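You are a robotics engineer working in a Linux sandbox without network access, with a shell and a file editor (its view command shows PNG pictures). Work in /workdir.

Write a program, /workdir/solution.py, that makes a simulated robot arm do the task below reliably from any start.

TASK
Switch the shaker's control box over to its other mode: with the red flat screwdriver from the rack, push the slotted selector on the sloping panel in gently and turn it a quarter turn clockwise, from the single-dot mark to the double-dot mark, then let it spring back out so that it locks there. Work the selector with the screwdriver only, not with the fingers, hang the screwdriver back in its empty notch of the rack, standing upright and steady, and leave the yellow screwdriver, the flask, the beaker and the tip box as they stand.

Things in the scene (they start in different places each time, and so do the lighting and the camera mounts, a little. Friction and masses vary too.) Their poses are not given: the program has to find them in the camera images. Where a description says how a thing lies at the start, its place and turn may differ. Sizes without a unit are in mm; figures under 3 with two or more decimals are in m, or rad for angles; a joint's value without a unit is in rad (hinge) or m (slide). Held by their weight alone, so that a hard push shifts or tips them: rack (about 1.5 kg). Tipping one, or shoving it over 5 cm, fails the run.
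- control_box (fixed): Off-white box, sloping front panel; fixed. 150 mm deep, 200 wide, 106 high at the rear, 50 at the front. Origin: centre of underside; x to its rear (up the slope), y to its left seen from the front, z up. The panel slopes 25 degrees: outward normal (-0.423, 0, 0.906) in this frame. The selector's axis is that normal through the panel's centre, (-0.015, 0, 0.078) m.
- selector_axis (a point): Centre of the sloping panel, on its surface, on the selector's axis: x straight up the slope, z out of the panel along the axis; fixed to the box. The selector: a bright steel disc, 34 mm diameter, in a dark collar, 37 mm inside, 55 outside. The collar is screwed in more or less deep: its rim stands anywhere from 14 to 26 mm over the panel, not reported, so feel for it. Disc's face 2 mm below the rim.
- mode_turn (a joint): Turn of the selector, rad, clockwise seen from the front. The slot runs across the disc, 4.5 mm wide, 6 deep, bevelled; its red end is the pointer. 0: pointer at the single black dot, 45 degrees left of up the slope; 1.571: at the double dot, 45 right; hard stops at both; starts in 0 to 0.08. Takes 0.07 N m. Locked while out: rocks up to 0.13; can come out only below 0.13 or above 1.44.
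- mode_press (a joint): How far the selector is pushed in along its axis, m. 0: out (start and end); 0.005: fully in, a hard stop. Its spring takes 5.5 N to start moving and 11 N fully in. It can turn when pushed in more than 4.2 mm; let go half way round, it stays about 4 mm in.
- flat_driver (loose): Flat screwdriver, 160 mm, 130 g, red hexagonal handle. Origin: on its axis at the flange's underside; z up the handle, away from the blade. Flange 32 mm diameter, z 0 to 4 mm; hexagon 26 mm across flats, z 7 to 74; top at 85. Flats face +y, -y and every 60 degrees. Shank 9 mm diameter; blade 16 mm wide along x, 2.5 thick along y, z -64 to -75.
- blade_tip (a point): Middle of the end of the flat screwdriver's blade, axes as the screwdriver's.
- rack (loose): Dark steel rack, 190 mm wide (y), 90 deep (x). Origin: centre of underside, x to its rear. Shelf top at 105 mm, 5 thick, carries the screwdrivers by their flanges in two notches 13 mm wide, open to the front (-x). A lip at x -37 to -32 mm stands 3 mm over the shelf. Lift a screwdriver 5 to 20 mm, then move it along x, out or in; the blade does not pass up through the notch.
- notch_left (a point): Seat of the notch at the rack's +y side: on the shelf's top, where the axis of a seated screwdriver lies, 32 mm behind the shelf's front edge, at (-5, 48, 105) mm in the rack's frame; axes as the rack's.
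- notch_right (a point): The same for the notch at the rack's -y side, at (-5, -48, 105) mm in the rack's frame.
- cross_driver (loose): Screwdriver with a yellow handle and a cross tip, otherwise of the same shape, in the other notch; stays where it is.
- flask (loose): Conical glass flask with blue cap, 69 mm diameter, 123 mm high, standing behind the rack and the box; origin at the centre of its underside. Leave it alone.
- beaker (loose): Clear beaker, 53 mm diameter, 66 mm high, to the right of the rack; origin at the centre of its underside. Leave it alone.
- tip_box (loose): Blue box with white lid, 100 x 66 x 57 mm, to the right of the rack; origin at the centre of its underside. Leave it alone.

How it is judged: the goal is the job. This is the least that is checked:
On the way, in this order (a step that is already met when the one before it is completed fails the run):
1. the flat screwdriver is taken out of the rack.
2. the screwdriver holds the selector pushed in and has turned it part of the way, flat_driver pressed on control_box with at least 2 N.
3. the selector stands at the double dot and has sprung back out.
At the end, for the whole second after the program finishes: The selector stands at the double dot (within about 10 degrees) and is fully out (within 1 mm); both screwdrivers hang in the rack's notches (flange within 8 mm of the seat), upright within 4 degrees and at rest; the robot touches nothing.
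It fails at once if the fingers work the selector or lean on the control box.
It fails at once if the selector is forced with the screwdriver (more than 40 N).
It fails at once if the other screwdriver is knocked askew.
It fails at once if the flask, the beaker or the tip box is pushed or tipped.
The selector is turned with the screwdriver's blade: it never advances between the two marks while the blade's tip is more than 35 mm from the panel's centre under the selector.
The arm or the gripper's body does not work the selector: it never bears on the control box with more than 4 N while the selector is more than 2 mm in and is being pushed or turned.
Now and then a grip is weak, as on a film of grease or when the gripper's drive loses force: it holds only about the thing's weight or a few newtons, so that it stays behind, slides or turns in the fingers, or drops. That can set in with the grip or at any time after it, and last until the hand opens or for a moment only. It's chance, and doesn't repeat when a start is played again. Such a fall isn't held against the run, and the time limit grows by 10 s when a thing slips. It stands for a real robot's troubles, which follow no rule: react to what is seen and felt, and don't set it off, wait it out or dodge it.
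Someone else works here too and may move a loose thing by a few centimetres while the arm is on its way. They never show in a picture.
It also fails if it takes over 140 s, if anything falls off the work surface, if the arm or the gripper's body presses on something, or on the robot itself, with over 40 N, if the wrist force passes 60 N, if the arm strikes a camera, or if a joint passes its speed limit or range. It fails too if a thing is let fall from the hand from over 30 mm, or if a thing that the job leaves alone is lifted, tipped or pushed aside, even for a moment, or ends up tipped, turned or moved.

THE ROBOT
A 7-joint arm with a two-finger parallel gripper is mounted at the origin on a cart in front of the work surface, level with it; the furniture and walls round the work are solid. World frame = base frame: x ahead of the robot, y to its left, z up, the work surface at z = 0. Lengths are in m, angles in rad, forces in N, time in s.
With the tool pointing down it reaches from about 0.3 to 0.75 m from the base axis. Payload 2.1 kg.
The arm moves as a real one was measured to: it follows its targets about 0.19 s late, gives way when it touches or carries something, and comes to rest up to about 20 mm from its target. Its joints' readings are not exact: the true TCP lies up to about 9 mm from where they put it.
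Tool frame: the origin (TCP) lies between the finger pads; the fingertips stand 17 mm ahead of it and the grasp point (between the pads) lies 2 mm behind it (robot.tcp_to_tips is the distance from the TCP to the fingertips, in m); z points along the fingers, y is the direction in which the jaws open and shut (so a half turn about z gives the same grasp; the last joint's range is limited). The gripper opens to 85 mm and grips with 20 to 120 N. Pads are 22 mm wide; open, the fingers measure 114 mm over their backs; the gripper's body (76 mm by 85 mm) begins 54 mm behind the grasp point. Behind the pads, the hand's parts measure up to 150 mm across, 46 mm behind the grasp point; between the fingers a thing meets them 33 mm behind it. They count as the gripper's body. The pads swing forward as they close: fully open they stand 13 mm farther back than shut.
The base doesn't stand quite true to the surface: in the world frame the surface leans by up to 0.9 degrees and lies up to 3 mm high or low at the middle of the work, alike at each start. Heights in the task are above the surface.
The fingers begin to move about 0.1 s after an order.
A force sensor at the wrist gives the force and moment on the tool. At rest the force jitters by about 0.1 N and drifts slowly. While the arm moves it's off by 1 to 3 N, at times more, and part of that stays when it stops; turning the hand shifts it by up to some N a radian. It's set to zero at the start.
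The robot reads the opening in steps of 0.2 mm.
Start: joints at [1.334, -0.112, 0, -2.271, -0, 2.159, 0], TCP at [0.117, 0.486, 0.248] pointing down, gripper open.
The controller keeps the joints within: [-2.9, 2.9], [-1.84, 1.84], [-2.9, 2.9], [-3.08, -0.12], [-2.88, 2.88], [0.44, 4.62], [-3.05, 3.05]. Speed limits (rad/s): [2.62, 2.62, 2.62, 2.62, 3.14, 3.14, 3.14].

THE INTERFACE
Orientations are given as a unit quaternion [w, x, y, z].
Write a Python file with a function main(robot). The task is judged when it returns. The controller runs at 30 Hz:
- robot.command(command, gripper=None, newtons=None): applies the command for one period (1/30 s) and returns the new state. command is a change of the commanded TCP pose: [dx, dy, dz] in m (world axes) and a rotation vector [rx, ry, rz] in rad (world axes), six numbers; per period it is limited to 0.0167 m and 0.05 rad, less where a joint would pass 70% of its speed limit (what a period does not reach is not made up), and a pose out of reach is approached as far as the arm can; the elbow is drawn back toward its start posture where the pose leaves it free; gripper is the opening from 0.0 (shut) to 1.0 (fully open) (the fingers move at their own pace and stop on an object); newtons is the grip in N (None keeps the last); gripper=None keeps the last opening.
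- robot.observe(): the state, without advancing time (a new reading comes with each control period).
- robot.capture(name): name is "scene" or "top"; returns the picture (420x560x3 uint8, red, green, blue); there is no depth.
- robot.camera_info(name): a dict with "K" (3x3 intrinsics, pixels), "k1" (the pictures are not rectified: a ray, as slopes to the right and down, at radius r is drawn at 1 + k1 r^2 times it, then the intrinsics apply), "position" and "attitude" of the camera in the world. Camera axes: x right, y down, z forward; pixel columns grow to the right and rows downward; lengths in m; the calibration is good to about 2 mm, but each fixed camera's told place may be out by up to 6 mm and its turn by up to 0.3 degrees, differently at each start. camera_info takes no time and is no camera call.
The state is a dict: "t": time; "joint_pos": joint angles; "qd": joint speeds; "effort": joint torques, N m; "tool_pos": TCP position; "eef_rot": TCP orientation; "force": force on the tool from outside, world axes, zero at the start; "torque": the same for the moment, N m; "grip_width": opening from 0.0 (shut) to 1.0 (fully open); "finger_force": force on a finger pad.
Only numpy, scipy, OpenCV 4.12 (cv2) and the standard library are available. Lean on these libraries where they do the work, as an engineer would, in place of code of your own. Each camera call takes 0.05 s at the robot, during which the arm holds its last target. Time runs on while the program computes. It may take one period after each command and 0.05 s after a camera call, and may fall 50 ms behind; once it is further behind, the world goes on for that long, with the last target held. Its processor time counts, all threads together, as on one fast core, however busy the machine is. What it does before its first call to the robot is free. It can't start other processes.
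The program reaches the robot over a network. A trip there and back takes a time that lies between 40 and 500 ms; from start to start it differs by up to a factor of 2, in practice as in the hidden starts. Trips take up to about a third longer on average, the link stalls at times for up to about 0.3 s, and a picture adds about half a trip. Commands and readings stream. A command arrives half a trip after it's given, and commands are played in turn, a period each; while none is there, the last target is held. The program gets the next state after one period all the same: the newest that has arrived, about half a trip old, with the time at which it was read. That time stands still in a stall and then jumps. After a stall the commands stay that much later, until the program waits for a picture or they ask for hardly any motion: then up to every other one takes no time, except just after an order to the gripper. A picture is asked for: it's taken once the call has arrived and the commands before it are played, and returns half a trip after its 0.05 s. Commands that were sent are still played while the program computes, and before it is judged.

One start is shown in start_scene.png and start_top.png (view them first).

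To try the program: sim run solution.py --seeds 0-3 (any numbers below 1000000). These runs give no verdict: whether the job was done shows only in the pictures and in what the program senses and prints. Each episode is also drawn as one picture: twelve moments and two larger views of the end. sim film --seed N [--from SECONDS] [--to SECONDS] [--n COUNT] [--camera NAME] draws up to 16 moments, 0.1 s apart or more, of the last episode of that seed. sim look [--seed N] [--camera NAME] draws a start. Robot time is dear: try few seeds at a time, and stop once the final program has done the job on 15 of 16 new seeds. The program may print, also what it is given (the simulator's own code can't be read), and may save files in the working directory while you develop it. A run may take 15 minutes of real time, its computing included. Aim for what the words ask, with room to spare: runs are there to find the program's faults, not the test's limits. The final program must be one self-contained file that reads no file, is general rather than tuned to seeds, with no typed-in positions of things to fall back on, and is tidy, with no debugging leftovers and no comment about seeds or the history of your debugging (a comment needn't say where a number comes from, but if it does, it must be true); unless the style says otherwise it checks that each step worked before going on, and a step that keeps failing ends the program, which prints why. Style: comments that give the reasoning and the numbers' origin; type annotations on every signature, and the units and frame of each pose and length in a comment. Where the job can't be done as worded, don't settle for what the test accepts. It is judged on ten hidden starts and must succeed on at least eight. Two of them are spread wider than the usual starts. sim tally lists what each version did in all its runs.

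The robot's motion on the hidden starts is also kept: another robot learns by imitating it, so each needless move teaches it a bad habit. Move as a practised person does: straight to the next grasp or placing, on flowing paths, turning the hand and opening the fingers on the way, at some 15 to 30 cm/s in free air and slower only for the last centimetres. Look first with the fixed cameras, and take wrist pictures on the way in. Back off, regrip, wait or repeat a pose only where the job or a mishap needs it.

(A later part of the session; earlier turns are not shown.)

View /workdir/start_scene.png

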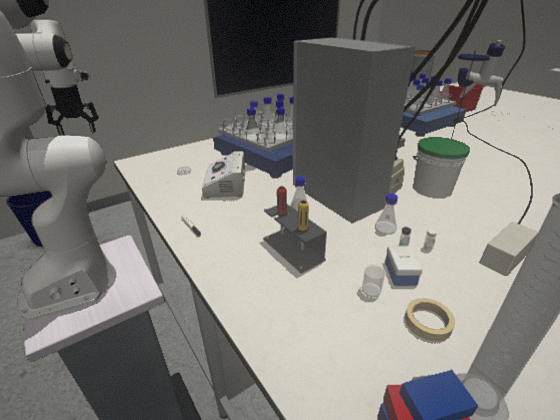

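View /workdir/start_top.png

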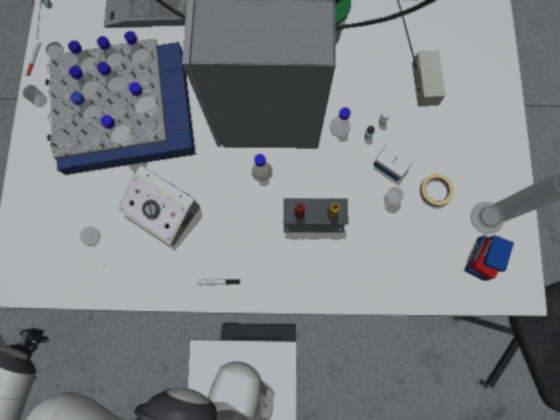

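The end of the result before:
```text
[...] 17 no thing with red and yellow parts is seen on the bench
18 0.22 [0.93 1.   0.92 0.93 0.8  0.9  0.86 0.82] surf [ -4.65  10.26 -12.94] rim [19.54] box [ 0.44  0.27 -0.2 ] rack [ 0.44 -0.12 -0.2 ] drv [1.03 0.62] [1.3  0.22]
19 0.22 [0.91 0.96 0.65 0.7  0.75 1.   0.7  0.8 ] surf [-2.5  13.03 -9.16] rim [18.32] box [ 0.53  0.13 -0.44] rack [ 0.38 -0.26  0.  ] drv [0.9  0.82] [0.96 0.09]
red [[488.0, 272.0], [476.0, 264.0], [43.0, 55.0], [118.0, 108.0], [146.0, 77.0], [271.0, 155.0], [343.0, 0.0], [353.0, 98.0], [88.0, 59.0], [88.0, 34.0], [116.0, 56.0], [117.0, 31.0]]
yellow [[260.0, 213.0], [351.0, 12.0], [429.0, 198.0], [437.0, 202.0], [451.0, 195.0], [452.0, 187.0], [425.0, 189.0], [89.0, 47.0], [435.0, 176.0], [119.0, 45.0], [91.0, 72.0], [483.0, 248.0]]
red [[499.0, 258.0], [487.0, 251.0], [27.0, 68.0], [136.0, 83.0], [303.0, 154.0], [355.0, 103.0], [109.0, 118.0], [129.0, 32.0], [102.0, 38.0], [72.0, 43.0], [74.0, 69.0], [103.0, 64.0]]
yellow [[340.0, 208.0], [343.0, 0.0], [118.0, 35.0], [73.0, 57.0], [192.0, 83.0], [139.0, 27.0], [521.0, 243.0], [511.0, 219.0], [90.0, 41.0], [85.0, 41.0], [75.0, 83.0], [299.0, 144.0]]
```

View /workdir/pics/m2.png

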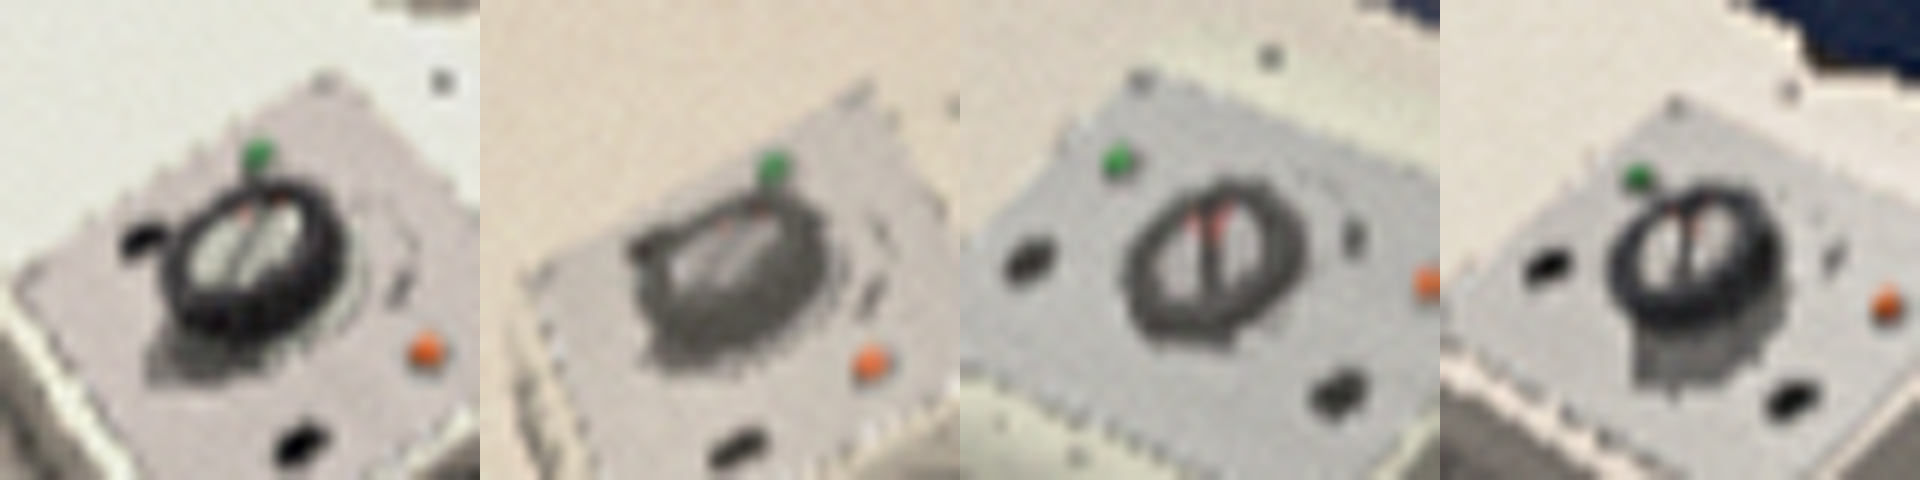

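```bash
cd /workdir; cat > dev/ed.py <<'E'
def edit(fn,*pairs):
    s=open(fn).read()
    for o,n in zip(pairs[::2],pairs[1::2]):
        assert s.count(o)==1,(o,s.count(o)); s=s.replace(o,n)
    open(fn,'w').write(s)
def between(fn,a,b,n):
    s=open(fn).read(); i=s.index(a); j=s.index(b,i) if b else len(s); open(fn,'w').write(s[:i]+n+s[j:])
E
python3 - <<'E'
import sys; sys.path.insert(0,'dev'); from ed import *
edit('src/b_vision.py','''"red": red - 1.3 * green + 0.3 * blue - np.maximum(green - blue, 0),
                         "yellow": green - blue, "green"''','''"yellow": green - blue,
                         "red": red - green - np.abs(green - blue),
                         "green"''',
'image = self.channels[channel]\n','image = self.channels[channel]\n        image = np.maximum(image, np.median(image[::8, ::8]))  # or a hollow\'s rim would count\n',
'def rim_pose(','''def collar_pose(state: Array) -> Array:
    """Takes the collar, drawn 1 high, to the world, stretched from its foot up to the rim."""
    stretch = vector(1, 1, state[..., RIM.start] - COLLAR_FOOT, 1)
    return panel_pose(state) @ pose((0, 0, COLLAR_FOOT)) * stretch[..., None, :]


def rim_pose(''',"Shape(rim_pose, [COLLAR]","Shape(collar_pose, [COLLAR]")
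edit('src/a_head.py',"COLLAR = lathe((0.0275, -0.009), (0.0275, 0), sides=28)","COLLAR = lathe((0.0275, 0), (0.0275, 1), sides=28)\nCOLLAR_FOOT = 0.008  # below this height the collar is bright",'''The collar's and the disc's z count
# from the rim.''',"The disc's z counts from the rim.")
E
cat > dev/calib.py <<'E'
from lib import *
from solution import lathe,block
names='rear wall0 base front sfront foot cr dz dr bx by bz br lx lz lr hr h0 h1 hr1 bias_top bias_scene'.split()
th=np.array([41,35,6,-45,-37,8,27.5,-1.5,17,-22,66,4,6.5,20,4,5,14.3,4,82,11.5,0,0.])
def setm(th):
    g=dict(zip(names,th*1e-3))
    S.RACK_SOLIDS[:]=[block((g['front'],0.045),(-.095,.095),(0,g['base'])),block((g['wall0'],g['rear']),(-.095,.095),(0,.105)),block((g['sfront'],g['rear']),(-.095,.095),(.1,.105)),block((g['sfront'],-.032),(-.095,.095),(.1,.108))]
    S.COLLAR_FOOT=g['foot']; S.COLLAR[:]=lathe((g['cr'],0),(g['cr'],1),sides=28); S.DISC[:]=lathe((g['dr'],g['dz']))
    for B,y in zip(S.BUTTONS,(1,-1)): B[:]=lathe((g['br'],0),(g['br'],g['bz']),at=(g['bx'],y*g['by']),sides=12)
    for B,y in zip((S.GREEN_LAMP,S.ORANGE_LAMP),(1,-1)): B[:]=lathe((g['lr'],g['lz']-.003),(g['lr'],g['lz']),(.002,g['lz']+.003),at=(g['lx'],y*g['by']),sides=12)
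    S.HANDLE[:]=lathe((g['hr'],g['h0']),(g['hr'],g['h1']-.006),(g['hr1'],g['h1']))
    return g
def sd(pic,x,sh,px):
    d=[]
    for so in sh.solids:
        c=pic.project(x,S.carry(sh.place(x),so))[0]; st,_,n=S.hull_sides(c); d.append(np.max(px@n.T-np.sum(c[st]*n,1),1))
    return np.min(d,0)
P=[start(i) for i in range(20)]
for it in range(3):
    setm(th); H=np.eye(len(th))/3**2; G=np.zeros(len(th)); out=[]
    for top,sc in P:
        s=S.Scene(); s.survey(top,sc); x=s.state; E=[]
        for p in (top,sc):
            for mk in (s.box_sighting,s.rack_sighting,s.handle_sighting,s.yellow_sighting):
                sg=mk(p,0)
                for sh in sg.shapes:
                    o=S.trace(p,x,sh,sg.screens); e,c=S.find_edges(p,o,np.zeros(2)); E.append((p,sh,e,c))
        def res(x,th):
            g=setm(th); return np.concatenate([sd(p,x,sh,e)+(g['bias_'+p.name]*1e2 if sh is S.RACK_SHAPE else 0) for p,sh,e,c in E])
        r=res(x,th); w=np.concatenate([e[3] for e in E])/(1+(r/.4)**2)/.5**2
        idx=[i for i in range(37) if not 12<=i<19]
        Jx=np.array([res(x+1e-4*np.eye(37)[i],th)-r for i in idx]).T/1e-4; Jt=np.array([res(x,th+.1*e)-r for e in np.eye(len(th))]).T/.1; setm(th)
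        s0=S.Scene(); s0.seat_driver(); s0.belief.reset(S.SURFACE,0,(.005,.02,.02)); W0=np.linalg.inv(s0.belief.cov)[np.ix_(idx,idx)]; dx=(x-s0.state)[idx]
        A=Jx.T@(w[:,None]*Jx)+W0; B=Jx.T@(w[:,None]*Jt); gx=Jx.T@(w*r)+W0@dx
        H+=Jt.T@(w[:,None]*Jt)-B.T@np.linalg.solve(A,B); G+=Jt.T@(w*r)-B.T@np.linalg.solve(A,gx)
        out.append(np.r_[x[:12],x[S.SURFACE],x[S.DRIVER][:2],x[S.YELLOW]]*1e3)
    th=th-np.linalg.solve(H,G); print({n:round(float(v),2) for n,v in zip(names,th)}); print(np.mean(out,0),'\n',np.std(out,0))
E
export OMP_NUM_THREADS=1; python3 dev/calib.py
```

```text
{'rear': 39.9, 'wall0': 36.22, 'base': 7.23, 'front': -45.09, 'sfront': -37.41, 'foot': 6.93, 'cr': 27.43, 'dz': -2.0, 'dr': 16.86, 'bx': -20.33, 'by': 65.75, 'bz': 3.26, 'br': 6.99, 'lx': 22.15, 'lz': 5.82, 'lr': 4.43, 'hr': 13.85, 'h0': 4.39, 'h1': 80.24, 'hr1': 11.42, 'bias_top': 1.61, 'bias_scene': 1.8}
[ -0.96  -0.38  -5.04   0.41   0.66  -1.84  -1.94  -2.81  -2.98  -0.68  -2.45  -0.04  -2.85   8.5  -11.21   1.16   0.35   1.1    0.2 ] 
 [1.59 1.52 1.83 1.25 1.26 1.03 1.4  1.16 2.58 1.35 1.15 1.35 1.1  3.98 3.07 0.27 0.33 0.21 0.25]
{'rear': 39.65, 'wall0': 37.11, 'base': 7.58, 'front': -45.08, 'sfront': -37.46, 'foot': 6.42, 'cr': 27.41, 'dz': -2.17, 'dr': 16.82, 'bx': -19.84, 'by': 65.72, 'bz': 3.12, 'br': 7.16, 'lx': 22.57, 'lz': 6.07, 'lr': 4.37, 'hr': 13.7, 'h0': 4.36, 'h1': 79.12, 'hr1': 11.62, 'bias_top': 1.84, 'bias_scene': 2.05}
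[-0.26 -0.12 -3.81  0.73  0.49 -0.61 -1.89 -1.71 -1.93 -0.11 -1.31 -0.31 -1.9   6.71 -4.79  0.46  0.19  0.48  0.01] 
 [1.56 1.48 1.88 1.2  1.3  0.96 1.38 1.22 2.54 1.36 1.05 1.45 1.1  3.3  2.84 0.27 0.34 0.23 0.36]
{'rear': 39.57, 'wall0': 37.24, 'base': 7.68, 'front': -45.08, 'sfront': -37.45, 'foot': 6.21, 'cr': 27.4, 'dz': -2.24, 'dr': 16.81, 'bx': -19.68, 'by': 65.71, 'bz': 3.11, 'br': 7.22, 'lx': 22.68, 'lz': 6.16, 'lr': 4.35, 'hr': 13.65, 'h0': 4.34, 'h1': 78.34, 'hr1': 11.94, 'bias_top': 1.86, 'bias_scene': 2.03}
[-0.   -0.   -3.36  0.77  0.39 -0.23 -1.87 -1.33 -1.68  0.06 -0.97 -0.32 -1.62  5.99 -3.05  0.35  0.14  0.38 -0.05] 
 [1.53 1.47 1.88 1.19 1.3  0.94 1.36 1.25 2.54 1.35 1.   1.44 1.1  3.23 2.79 0.28 0.34 0.24 0.4 ]
```

```bash
cd /workdir; python3 - <<'E'
import sys; sys.path.insert(0,'dev'); from ed import *
edit('src/a_head.py','(0, 0.006)),','(0, 0.008)),','(0.035, 0.041)','(0.035, 0.040)','(-0.037, 0.041)','(-0.037, 0.040)',
'lathe((0.0143, 0.004), (0.0143, 0.076), (0.0115, 0.082))','lathe((0.0137, 0.0043), (0.0137, 0.073), (0.0118, 0.0785))',
'COLLAR_FOOT = 0.008','COLLAR_FOOT = 0.006','lathe((0.017, -0.0015))','lathe((0.0168, -0.002))',
'lathe((0.0065, 0), (0.0065, 0.004), at=(-0.022, y)','lathe((0.0072, 0), (0.0072, 0.003), at=(-0.020, y)',
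'lathe((0.005, 0.001), (0.005, 0.004), (0.002, 0.007), at=(0.020, y)','lathe((0.0044, 0.003), (0.0044, 0.006), (0.002, 0.009), at=(0.0225, y)')
edit('src/b_vision.py','''    solids: list[Array]
    channel: str
''','''    solids: list[Array]
    channel: str
    inset: float = 0.0  # pixels by which its edges seem to lie inside the outline
''','    return start + peak[:, None] * outline.normals, np.clip(weights.max(0) * 2 / EDGE_CONTRAST - 0.25, 0, 1)',
'''    clarity = np.clip(weights.max(0) * 2 / EDGE_CONTRAST - 0.25, 0, 1)
    return start + (peak[:, None] + outline.shape.inset) * outline.normals, clarity''',
'RACK_SOLIDS, "dark")','RACK_SOLIDS, "dark", inset=0.19)  # inset measured','(0.020, 0, 0.004)','(0.0225, 0, 0.006)')
E
cat > dev/v3.py <<'E'
from lib import *
ims=[]
for i in range(20):
    top,sc=start(i); s=S.Scene(); ag=s.survey(top,sc); x=s.state
    D=s.driver_pose(x,sc.joints); v=sc.camera(x)[:3,3]-D[:3,3]; va=S.heading(D[:3,:3].T@v)
    u,z=np.meshgrid(np.arange(-22,22.1,.5)*1e-3,np.arange(90,-85,-.5)*1e-3)
    P=S.carry(D@S.spin(va),np.stack([np.where(z>0,.011,0),u,z],-1).reshape(-1,3))
    px=sc.project(x,P)[0].reshape(u.shape+(2,)).astype(np.float32)
    im=cv2.remap(sc.rgb,px[...,0],px[...,1],cv2.INTER_CUBIC); im=cv2.resize((255*(im/255)**.7).astype(np.uint8),None,fx=2,fy=2)[...,::-1].copy()
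    cv2.putText(im,'%d v%d'%(i,np.degrees(va)),(2,690),0,.7,(0,255,0),2); cv2.line(im,(88,0),(88,20),(0,255,0)); ims.append(im)
    print(i,np.array(ag),x[S.SURFACE]*1e3,x[S.DRIVER][:2]*1e3)
cv2.imwrite('pics/m.png',mont(ims,10))
E
export OMP_NUM_THREADS=1; python3 dev/v3.py
```

View /workdir/pics/m.png

```text
0 [0.94 0.94 1.   0.93 0.83 0.98 0.95 0.91] [2.09 3.97 6.1 ] [-0.22  0.14]
1 [0.89 0.95 0.95 0.89 0.96 0.97 1.   1.  ] [-0.33  8.06 -0.49] [ 0.66 -0.01]
2 [0.92 0.98 0.92 0.86 0.98 0.93 1.   1.  ] [ 0.17  3.92 -3.41] [0.25 0.03]
3 [0.97 1.   0.92 0.82 0.93 0.97 0.88 0.88] [-0.88 -0.2  -0.01] [ 0.44 -0.15]
4 [0.98 1.   0.96 0.85 0.99 1.   0.74 0.73] [-0.15  0.02 -0.71] [ 0.29 -0.1 ]
5 [0.97 0.97 0.81 0.78 0.97 0.99 0.95 0.87] [-0.88  3.84 -0.46] [ 0.55 -0.02]
6 [0.96 0.99 0.64 0.6  0.94 0.93 0.93 0.66] [ 2.67 -1.17 -2.54] [0.09 0.67]
7 [0.95 0.99 0.89 0.82 0.86 0.98 0.97 0.67] [ 1.1   6.55 -0.22] [0.33 0.1 ]
8 [0.99 0.97 0.94 0.87 0.92 0.9  0.82 0.97] [ 0.56  0.83 -1.77] [ 1.09 -0.48]
9 [0.97 1.   0.84 0.8  1.   0.88 0.94 0.92] [0.24 6.57 0.57] [ 0.69 -0.38]
10 [0.91 0.96 0.72 0.82 0.88 0.94 1.   0.93] [ 1.13  7.52 -1.25] [0.51 0.14]
11 [0.95 0.98 0.93 0.97 0.95 0.94 0.9  0.91] [-0.97  2.2  -1.15] [0.7  0.18]
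12 [0.97 0.92 0.92 0.89 0.96 0.98 0.72 0.89] [ 0.28 -0.62 -4.41] [ 0.25 -0.32]
13 [0.94 0.98 0.77 0.73 0.89 0.9  1.   0.95] [ 1.54 -1.12 -4.37] [ 0.56 -0.12]
14 [0.98 0.96 0.98 0.89 0.96 0.94 0.98 0.97] [ 0.55  5.08 -3.8 ] [0.35 0.46]
15 [0.97 0.97 0.65 0.61 0.93 0.95 0.96 0.95] [0.41 6.05 0.12] [0.15 0.13]
16 [0.97 0.99 0.91 0.86 0.9  0.94 0.89 0.89] [ 0.3   3.33 -4.54] [ 1.  -0.2]
17 [0.89 0.96 0.62 0.46 0.99 0.88 0.86 0.96] [ 0.1   1.78 -2.44] [ 0.54 -0.31]
18 [0.96 0.99 0.94 0.93 0.9  0.95 0.88 0.84] [-1.51  4.35 -2.16] [0.35 0.39]
19 [0.92 0.97 0.68 0.7  0.94 1.   0.84 0.83] [-0.28  7.21 -0.53] [0.12 0.02]
```

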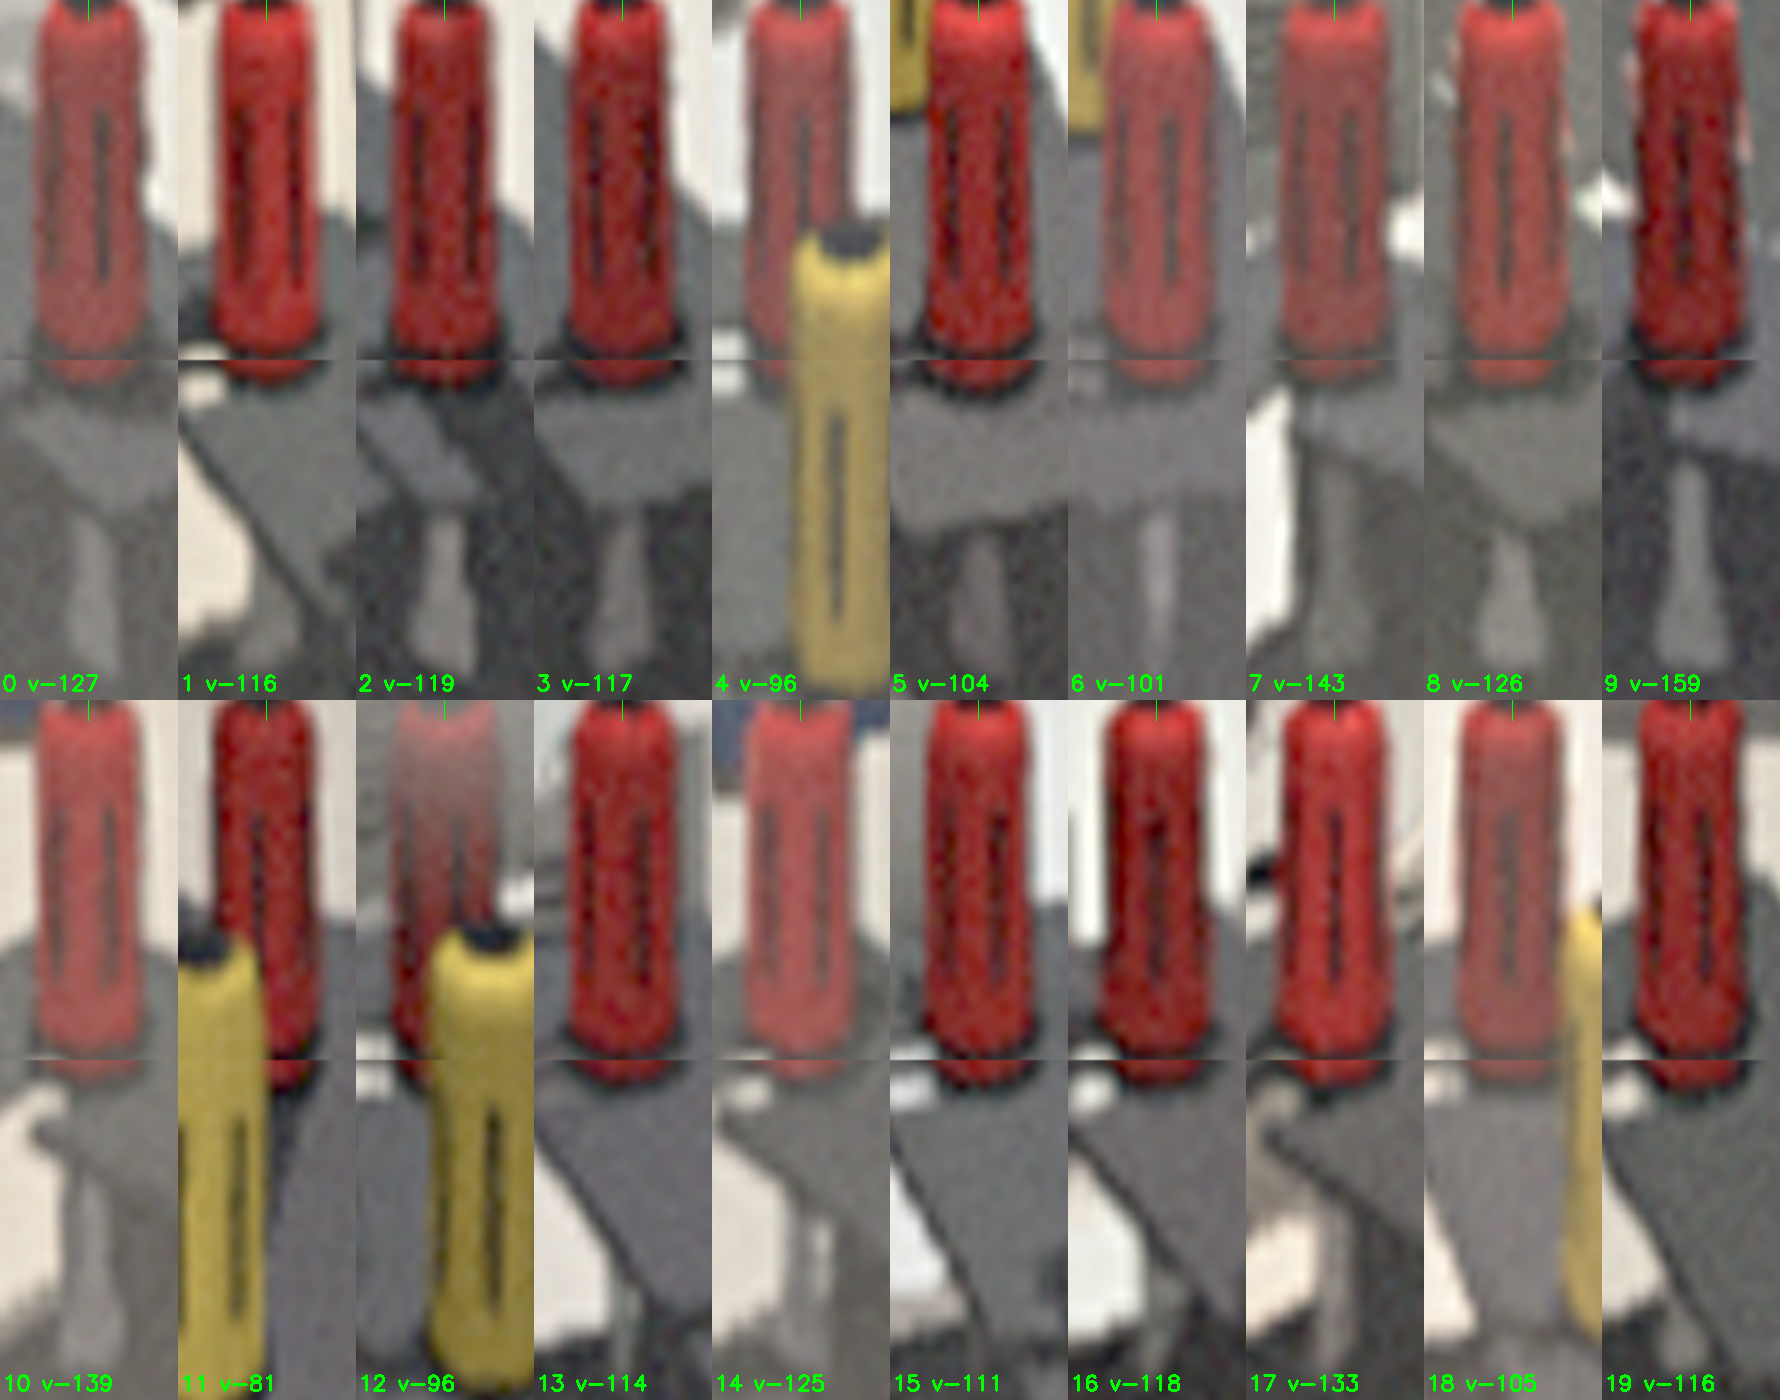

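```bash
cd /workdir; cat > src/c_arm.py <<'E'


# ---------------------------------------------------------------- moving the arm

PERIOD = 1 / 30
# The arm behaves as springs at its joints and at its tool, with dry friction (all measured).
JOINT_SPRING = np.diag([47, 43.6, 67, 33.3, 33, 24, 14.4])  # N m/rad
TOOL_SPRING = np.diag([200, 200, 200, 8.6, 8.6, 8.6])  # N/m, then N m/rad
JOINT_FRICTION = np.array([0.80, 0.87, 0.80, 0.87, 0.81, 0.74, 0.53])  # N m
JOINT_LOAD = np.array([-0.5, -0.95, 0.6, 0.54, -0.12, -0.2, 0])  # N m that its own drive leaves out
ELBOW_PULL = 0.02 * np.array([0, 1, 1, 1, 1, 1, 0])  # per period, toward the start posture
LEAD = 0.1  # s of the arm's 0.19 s lag that the commands anticipate


def ease(share: float) -> float:
    """Minimum-jerk progress, from 0 to 1, at a share of a move's time."""
    u = min(max(share, 0.0), 1.0)
    return u ** 3 * (10 - 15 * u + 6 * u * u)


def reach_toward(joints: Array, goal: Array) -> tuple[Array, Array]:
    """One period's joint change (rad) toward a tool pose, as the controller makes it, and the Jacobian."""
    tool, jacobian = tool_and_jacobian(joints)
    pull = ELBOW_PULL * (START_JOINTS - joints)
    return pull + np.linalg.pinv(jacobian) @ (gap(goal, tool) - jacobian @ pull), jacobian


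def solve_joints(joints: Array, goal: Array) -> Array:
    """Joint angles (rad) that put the tool at a world pose, reached from the given ones."""
    for _ in range(12):
        change = reach_toward(joints, goal)[0]
        joints = joints + change / max(1.0, np.abs(change).max() / 0.5)
    return joints


class Arm:
    """Makes the tool follow its goal to about a millimetre. All poses here are as the joints read."""

    def __init__(self, robot: Any) -> None:
        self.robot = robot
        self.state = robot.observe()
        self.sent = link_poses(START_JOINTS)[-1]  # the controller's target
        self.goal = self.sent
        self.posture = START_JOINTS.copy()  # the joint angles at the goal
        self.trail = deque([self.goal], maxlen=30)  # recent goals, newest last
        self.forces = deque([self.state["force"]], maxlen=6)
        self.moments = deque([self.state["torque"]], maxlen=6)
        self.sliding = np.zeros(7)  # -1 to 1: the way each joint's friction is being overcome
        self.trim = np.zeros(7)  # rad, learnt on top of the model
        self.payload = 0.0  # N
        self.delay = 0.7  # s from a command to the reading that shows its effect
        self.stale = 0  # periods without a new reading

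    @property
    def joints(self) -> Array:
        return np.asarray(self.state["joint_pos"])

    @property
    def tool(self) -> Array:
        return pose(self.state["tool_pos"], Rotation.from_quat(self.state["eef_rot"], scalar_first=True).as_rotvec())

    @property
    def opening(self) -> float:
        """The gap between the pads (m)."""
        return self.state["grip_width"] * FULL_OPENING

    def force(self, count: int = 3) -> Array:
        """Mean of the last readings of the force on the tool (N, world axes)."""
        return np.mean(list(self.forces)[-count:], 0)

    def moment(self, count: int = 3) -> Array:
        """Mean of the last readings of the moment on the tool (N m, world axes)."""
        return np.mean(list(self.moments)[-count:], 0)

    def error(self) -> Array:
        """Gap (m, rad) from the tool to the nearest recent goal: being merely late is no error."""
        tool = self.tool
        recent = np.array(self.trail)[-round(self.delay / PERIOD):]
        distance = (np.sum((recent[:, :3, 3] - tool[:3, 3]) ** 2, 1)
                    + 0.02 * np.sum((recent[:, :3, :3] - tool[:3, :3]) ** 2, (1, 2)))
        return gap(recent[np.argmin(distance)], tool)

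    def step(self, goal: Array, push: Array | None = None, opening: float | None = None,
             newtons: float | None = None) -> None:
        """Command one period toward a tool pose.

        push is the force and moment (N, N m about the TCP, world axes) to exert on a thing being
        touched; while one is given, no error is learnt from. opening is the pads' gap (m).
        """
        change, jacobian = reach_toward(self.posture, goal)
        self.posture = self.posture + change
        self.goal = goal
        self.trail.append(goal)
        error = np.linalg.pinv(jacobian) @ self.error() * (self.stale < 3)
        error -= np.clip(error, -0.001, 0.001)  # a joint this close is left in peace
        # Friction turns round within a milliradian of travel. Cancelling a little less than all
        # of it cannot drive a joint past its goal, however late the readings are.
        self.sliding = np.clip(self.sliding + (change + 2.5 * PERIOD * error) / 0.001, -1, 1)
        if push is None:
            self.trim += PERIOD * np.clip(error, -0.004, 0.004) * 0.9
            self.trim = np.clip(self.trim, -0.012, 0.012)
        wrench = np.array([0, 0, self.payload, 0, 0, 0]) + (0 if push is None else push)
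        torque = 0.9 * JOINT_FRICTION * self.sliding + JOINT_LOAD + jacobian.T @ wrench
        offset = np.linalg.solve(JOINT_SPRING + jacobian.T @ TOOL_SPRING @ jacobian, torque)
        command = gap(displaced(goal, jacobian @ (offset + self.trim + change * LEAD / PERIOD)), self.sent)
        # Stay inside the controller's limits per period (task), since it does not make up for a cut.
        joint_speed = np.abs(np.linalg.pinv(jacobian) @ command).max() / PERIOD
        command /= max(1.0, np.linalg.norm(command[:3]) / 0.016, np.linalg.norm(command[3:]) / 0.049, joint_speed / 1.6)
        self.sent = displaced(self.sent, command)
        self.read(self.robot.command(command, None if opening is None else opening / FULL_OPENING, newtons))

    def read(self, state: dict) -> None:
        self.stale = self.stale + 1 if state["t"] == self.state["t"] else 0
        self.state = state
        if not self.stale:
            self.forces.append(state["force"])
            self.moments.append(state["torque"])

    def wait(self, seconds: float) -> None:
        for _ in range(round(seconds / PERIOD)):
            self.step(self.goal)

    def glide(self, legs: Sequence[tuple[Array, float]], about: Array, opening: float | None = None,
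              halt: Callable[[], bool] | None = None) -> bool:
        """Move through (tool pose, mean speed in m/s) legs in one flowing stroke.

        Each leg sets in while the one before dies away, which rounds the corner. The frame about
        (tool frame) is what travels on the lines. Returns False if halt() cut the move short.
        """
        start = last = self.goal @ about
        strokes, begin, end = [], 0.0, 0.0
        for goal, speed in legs:
            change = gap(goal @ about, last)
            # A turn at a mean 0.7 rad/s peaks just under the controller's 1.5 rad/s.
            duration = max(np.linalg.norm(change[:3]) / speed, np.linalg.norm(change[3:]) / 0.7, 0.4)
            if strokes:
                begin = end - 0.45 * min(duration, strokes[-1][2])
            strokes.append((change, begin, duration))
            last, end = goal @ about, begin + duration
        for time in np.arange(PERIOD, end + PERIOD, PERIOD):
            here = start
            for change, begin, duration in strokes:
                here = displaced(here, change * ease((time - begin) / duration))
            self.step(here @ inverse(about), opening=opening)
            if halt is not None and halt():
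                return False
        return True

    def look(self, name: str) -> Picture:
        """Take a picture. The newest reading after it was made at about the same moment."""
        rgb = self.robot.capture(name)
        self.read(self.robot.observe())
        self.trail.extend([self.goal] * 10)  # the queue of commands has run empty meanwhile
        return Picture(name, self.robot.camera_info(name), rgb, self.joints, self.opening)
E
python3 - <<'E'
import sys; sys.path.insert(0,'dev'); from ed import *
s=open('src/b_vision.py').read()
s+='''
    def flat_turn(self, picture: Picture) -> float:
        """Turn (rad, modulo 60 degrees) of the red screwdriver about its z from where it is expected.

        Each flat has a dark groove down its middle, from z 18 to 58 mm (measured).
        """
        driver = self.driver_pose(self.state, picture.joints)
        view = heading(carry(inverse(driver), picture.camera(self.state)[:3, 3]))
        angles = np.radians(np.arange(-90, 90))  # round the handle from the side that faces the camera
        points = vector(0.0128 * np.cos(view + angles), 0.0128 * np.sin(view + angles),
                        np.linspace(0.022, 0.054, 12)[:, None])
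        points = carry(driver, points.reshape(-1, 3))
        seen = ~hidden(picture, self.state, points, self.screens(picture, "rack", "red")).reshape(12, -1)
        redness = picture.sample("red", picture.project(self.state, points)[0]).reshape(12, -1)
        across = 0.0128 * np.sin(angles)
        used = (np.abs(across) < 0.0105) & seen.any(0)
        profile = ((redness * seen).sum(0) / np.maximum(seen.sum(0), 1))[used]
        across = across[used]
        turns = np.radians(np.arange(-30, 30))
        misfits = []
        for turn in turns:
            flats = turn + np.radians(np.arange(30, 390, 60)) - view
            facing = np.maximum(np.cos(flats), 0)
            grooves = np.exp(-0.5 * ((across[:, None] - 0.013 * np.sin(flats)) / 0.0018) ** 2) @ facing
            basis = np.c_[grooves, np.vander(across / 0.01, 3)]  # grooves on smooth shading
            fit = np.linalg.lstsq(basis, profile, rcond=None)[0]
            misfits.append(np.sum((basis @ fit - profile) ** 2) if fit[0] < 0 else np.inf)
        return float(turns[np.argmin(misfits)])
'''
open('src/b_vision.py','w').write(s)
E
cat > dev/harness.py <<'E'
import pickle,time,traceback,types,sys,numpy as np
def load():
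    m=types.ModuleType('solution'); sys.modules['solution']=m
    exec(compile(open('/workdir/solution.py').read(),'solution.py','exec'),m.__dict__); return m
def run(robot,S,body):
    D=dict(log=[],pics=[],marks=[],info={n:robot.camera_info(n) for n in ('scene','top')})
    key='%06d'%(abs(D['info']['top']['position'][1])*1e8%1e6); print('ID',key)
    step,look=S.Arm.step,S.Arm.look
    def step2(self,goal,*a,**k):
        step(self,goal,*a,**k); D['log'].append((goal,self.sent,self.state,self.sliding,self.trim.copy()))
    def look2(self,name):
        class R:
            def __getattr__(s,n): return getattr(robot,n)
            def capture(s,n): s.rgb=robot.capture(n); return s.rgb
        r=R(); old=self.robot; self.robot=r; p=look(self,name); self.robot=old
        J=D.get('job'); sc=J.scene if J else None
        D['pics'].append(dict(name=name,rgb=r.rgb,state=self.state,n=len(D['log']),scene=sc and {**sc.__dict__,'belief':(sc.belief.mean.copy(),sc.belief.cov.copy()),'backdrop':None})); return p
    S.Arm.step,S.Arm.look=step2,look2
    try: body(D)
    except Exception: print(traceback.format_exc())
    D.pop('job',None); pickle.dump(D,open('/workdir/data/r_%s.pkl'%key,'wb'))
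E
cat > dev/t1.py <<'E'
import numpy as np, types
H=types.ModuleType('H'); exec(open('/workdir/dev/harness.py').read(),H.__dict__)
S=H.load(); np.set_printoptions(precision=2,suppress=True,linewidth=200)
from solution import *
def main(robot):
    def body(D):
        arm=Arm(robot); sc=Scene(); D['job']=types.SimpleNamespace(scene=sc)
        top=arm.look('top'); side=arm.look('scene'); sc.survey(top,side)
        turn=sc.flat_turn(side)
        def rd(T): return link_poses(solve_joints(arm.posture,T)-sc.state[JOINT_ERROR])[-1]
        FL=pose((0,0,0.056),(np.pi,0,0))
        drv=sc.driver_pose(sc.state,arm.joints)
        turn+=-np.pi/3*round((heading(drv[:3,0])+turn+0.5)/(np.pi/3))
        def G(): return sc.driver_pose(sc.state,arm.joints)@spin(turn)@FL
        I=np.eye(4)
        arm.glide([(rd(pose((0,0,.06))@G()),0.25)],I,opening=0.06); arm.wait(.3)
        side=arm.look('scene'); top=arm.look('top')
        a=hand_pose(sc.state,arm.joints)
        print(absorb(sc.belief,[sc.hand_sighting(side,6),sc.hand_sighting(top,8),sc.rack_sighting(side,2),sc.handle_sighting(side,2)]), 'hand err',gap(hand_pose(sc.state,arm.joints),a)*1e3)
        arm.glide([(rd(G()),0.07)],I); arm.wait(.5)
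        for i in range(40):
            arm.step(arm.goal,opening=0,newtons=80)
            if i%5==4: print('%.1f %.1f'%(arm.opening*1e3,arm.state['finger_force']),arm.force(),end=' | ')
        print()
        sc.held=inverse(FL); sc.belief.reset(DRIVER,0,(.002,.0003,.002,.003,.01,.02))
        arm.look('scene')
        seat=sc.seat_pose(sc.state); g=arm.goal; X=seat[:3,0]; Z=seat[:3,2]
        arm.payload=1.3
        arm.glide([(pose(.012*Z)@g,.03),(pose(.012*Z-.065*X)@g,.08)],I); arm.wait(.3)
        arm.look('scene')
        tip=sc.held@BLADE_TIP
        arm.glide([(pose(.12*Z-.065*X)@g,.15)],I); arm.wait(.2); arm.look('scene')
        for a,h in ((0,.02),(np.pi/3,.02),(-np.pi/3,0.02)):
            T=rim_pose(sc.state)@pose((0,0,h))@spin(a)@inverse(tip)
            arm.glide([(rd(T),.2)],tip); arm.wait(.3); arm.look('scene'); arm.look('top')
        arm.glide([(pose(.12*Z-.065*X)@g,.2),(pose(.012*Z-.065*X)@g,.12)],tip); arm.wait(.3); arm.look('scene'); arm.look('top')
        arm.glide([(pose(.012*Z)@g,.04),(g,.03)],I); arm.wait(.6); arm.payload=0
        for i in range(20): arm.step(arm.goal,opening=.06)
        arm.glide([(pose(.1*Z)@g,.15)],I); arm.wait(.3); arm.look('scene')
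    H.run(robot,S,body)
E
cat > dev/go.sh <<'E'
#!/bin/bash
# go.sh program seeds tag
cd /workdir; cat src/*.py > solution.py
sim run $1 --seeds $2 > o.txt; cat o.txt
python3 - $3 <<'P'
import re,os,sys
for s,k in re.findall(r'seed (\d+): (?:(?!\nseed ).)*?ID (\d+)',open('o.txt').read(),re.S):
    if os.path.exists('data/r_%s.pkl'%k): os.rename('data/r_%s.pkl'%k,'data/%s_%d.pkl'%(sys.argv[1],int(s)))
P
E
chmod +x dev/go.sh; dev/go.sh dev/t1.py 0-1 t1
```

```text
seed 0: ran (36.74 s, 0.43 s of it while the program computed)
  peaks (forces smoothed over 0.04 s; joint_speed as a share of its limit): {'wrist_N': 10.89, 'joint_speed': 0.53}
  printed:
    ID 949746
    [0.569604633349028, 0.7510409882396298, 0.9781217140991212, 0.93383673474528] hand err [ -4.64  -0.05  -3.33  15.18   8.19 -28.4 ]
    60.1 0.0 [ 0.68 -1.02  0.09] | 60.1 0.0 [ 0.62 -1.24 -0.16] | 60.1 0.0 [ 0.74 -1.09  0.09] | 57.5 0.0 [ 0.72 -1.43 -0.28] | 29.4 0.0 [ 0.89 -1.2  -0.14] | 25.1 78.4 [ 0.57 -1.41 -0.96] | 25.7 13.8 [ 0.66 -1.36 -1.11] | 25.7 6.5 [ 0.64 -1.37  0.01] | 
seed 1: ran (33.5 s, 0.42 s of it while the program computed)
  peaks (forces smoothed over 0.04 s; joint_speed as a share of its limit): {'wrist_N': 10.79, 'joint_speed': 0.47}
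  printed:
    ID 017713
    [0.41093456455284977, 0.5804754984693545, 0.9554628781662109, 1.0] hand err [ -1.67   2.07  -1.6   10.35   3.18 -12.98]
    60.1 0.0 [-1.02  0.08 -0.14] | 60.1 0.0 [-0.74 -0.19  0.22] | 60.1 0.0 [-0.8   0.07  0.26] | 46.9 0.0 [-0.84  0.32  0.06] | 25.9 25.3 [-0.61 -1.47 -0.71] | 24.9 77.3 [-0.92 -0.02 -0.96] | 24.9 77.6 [-0.52 -0.26  0.28] | 24.9 77.6 [-0.48 -0.24  0.02] | 
seed 0 drawn, picture: /workdir/pics/film_27_0.png
seed 1 drawn, picture: /workdir/pics/film_27_1.png
2 run
```

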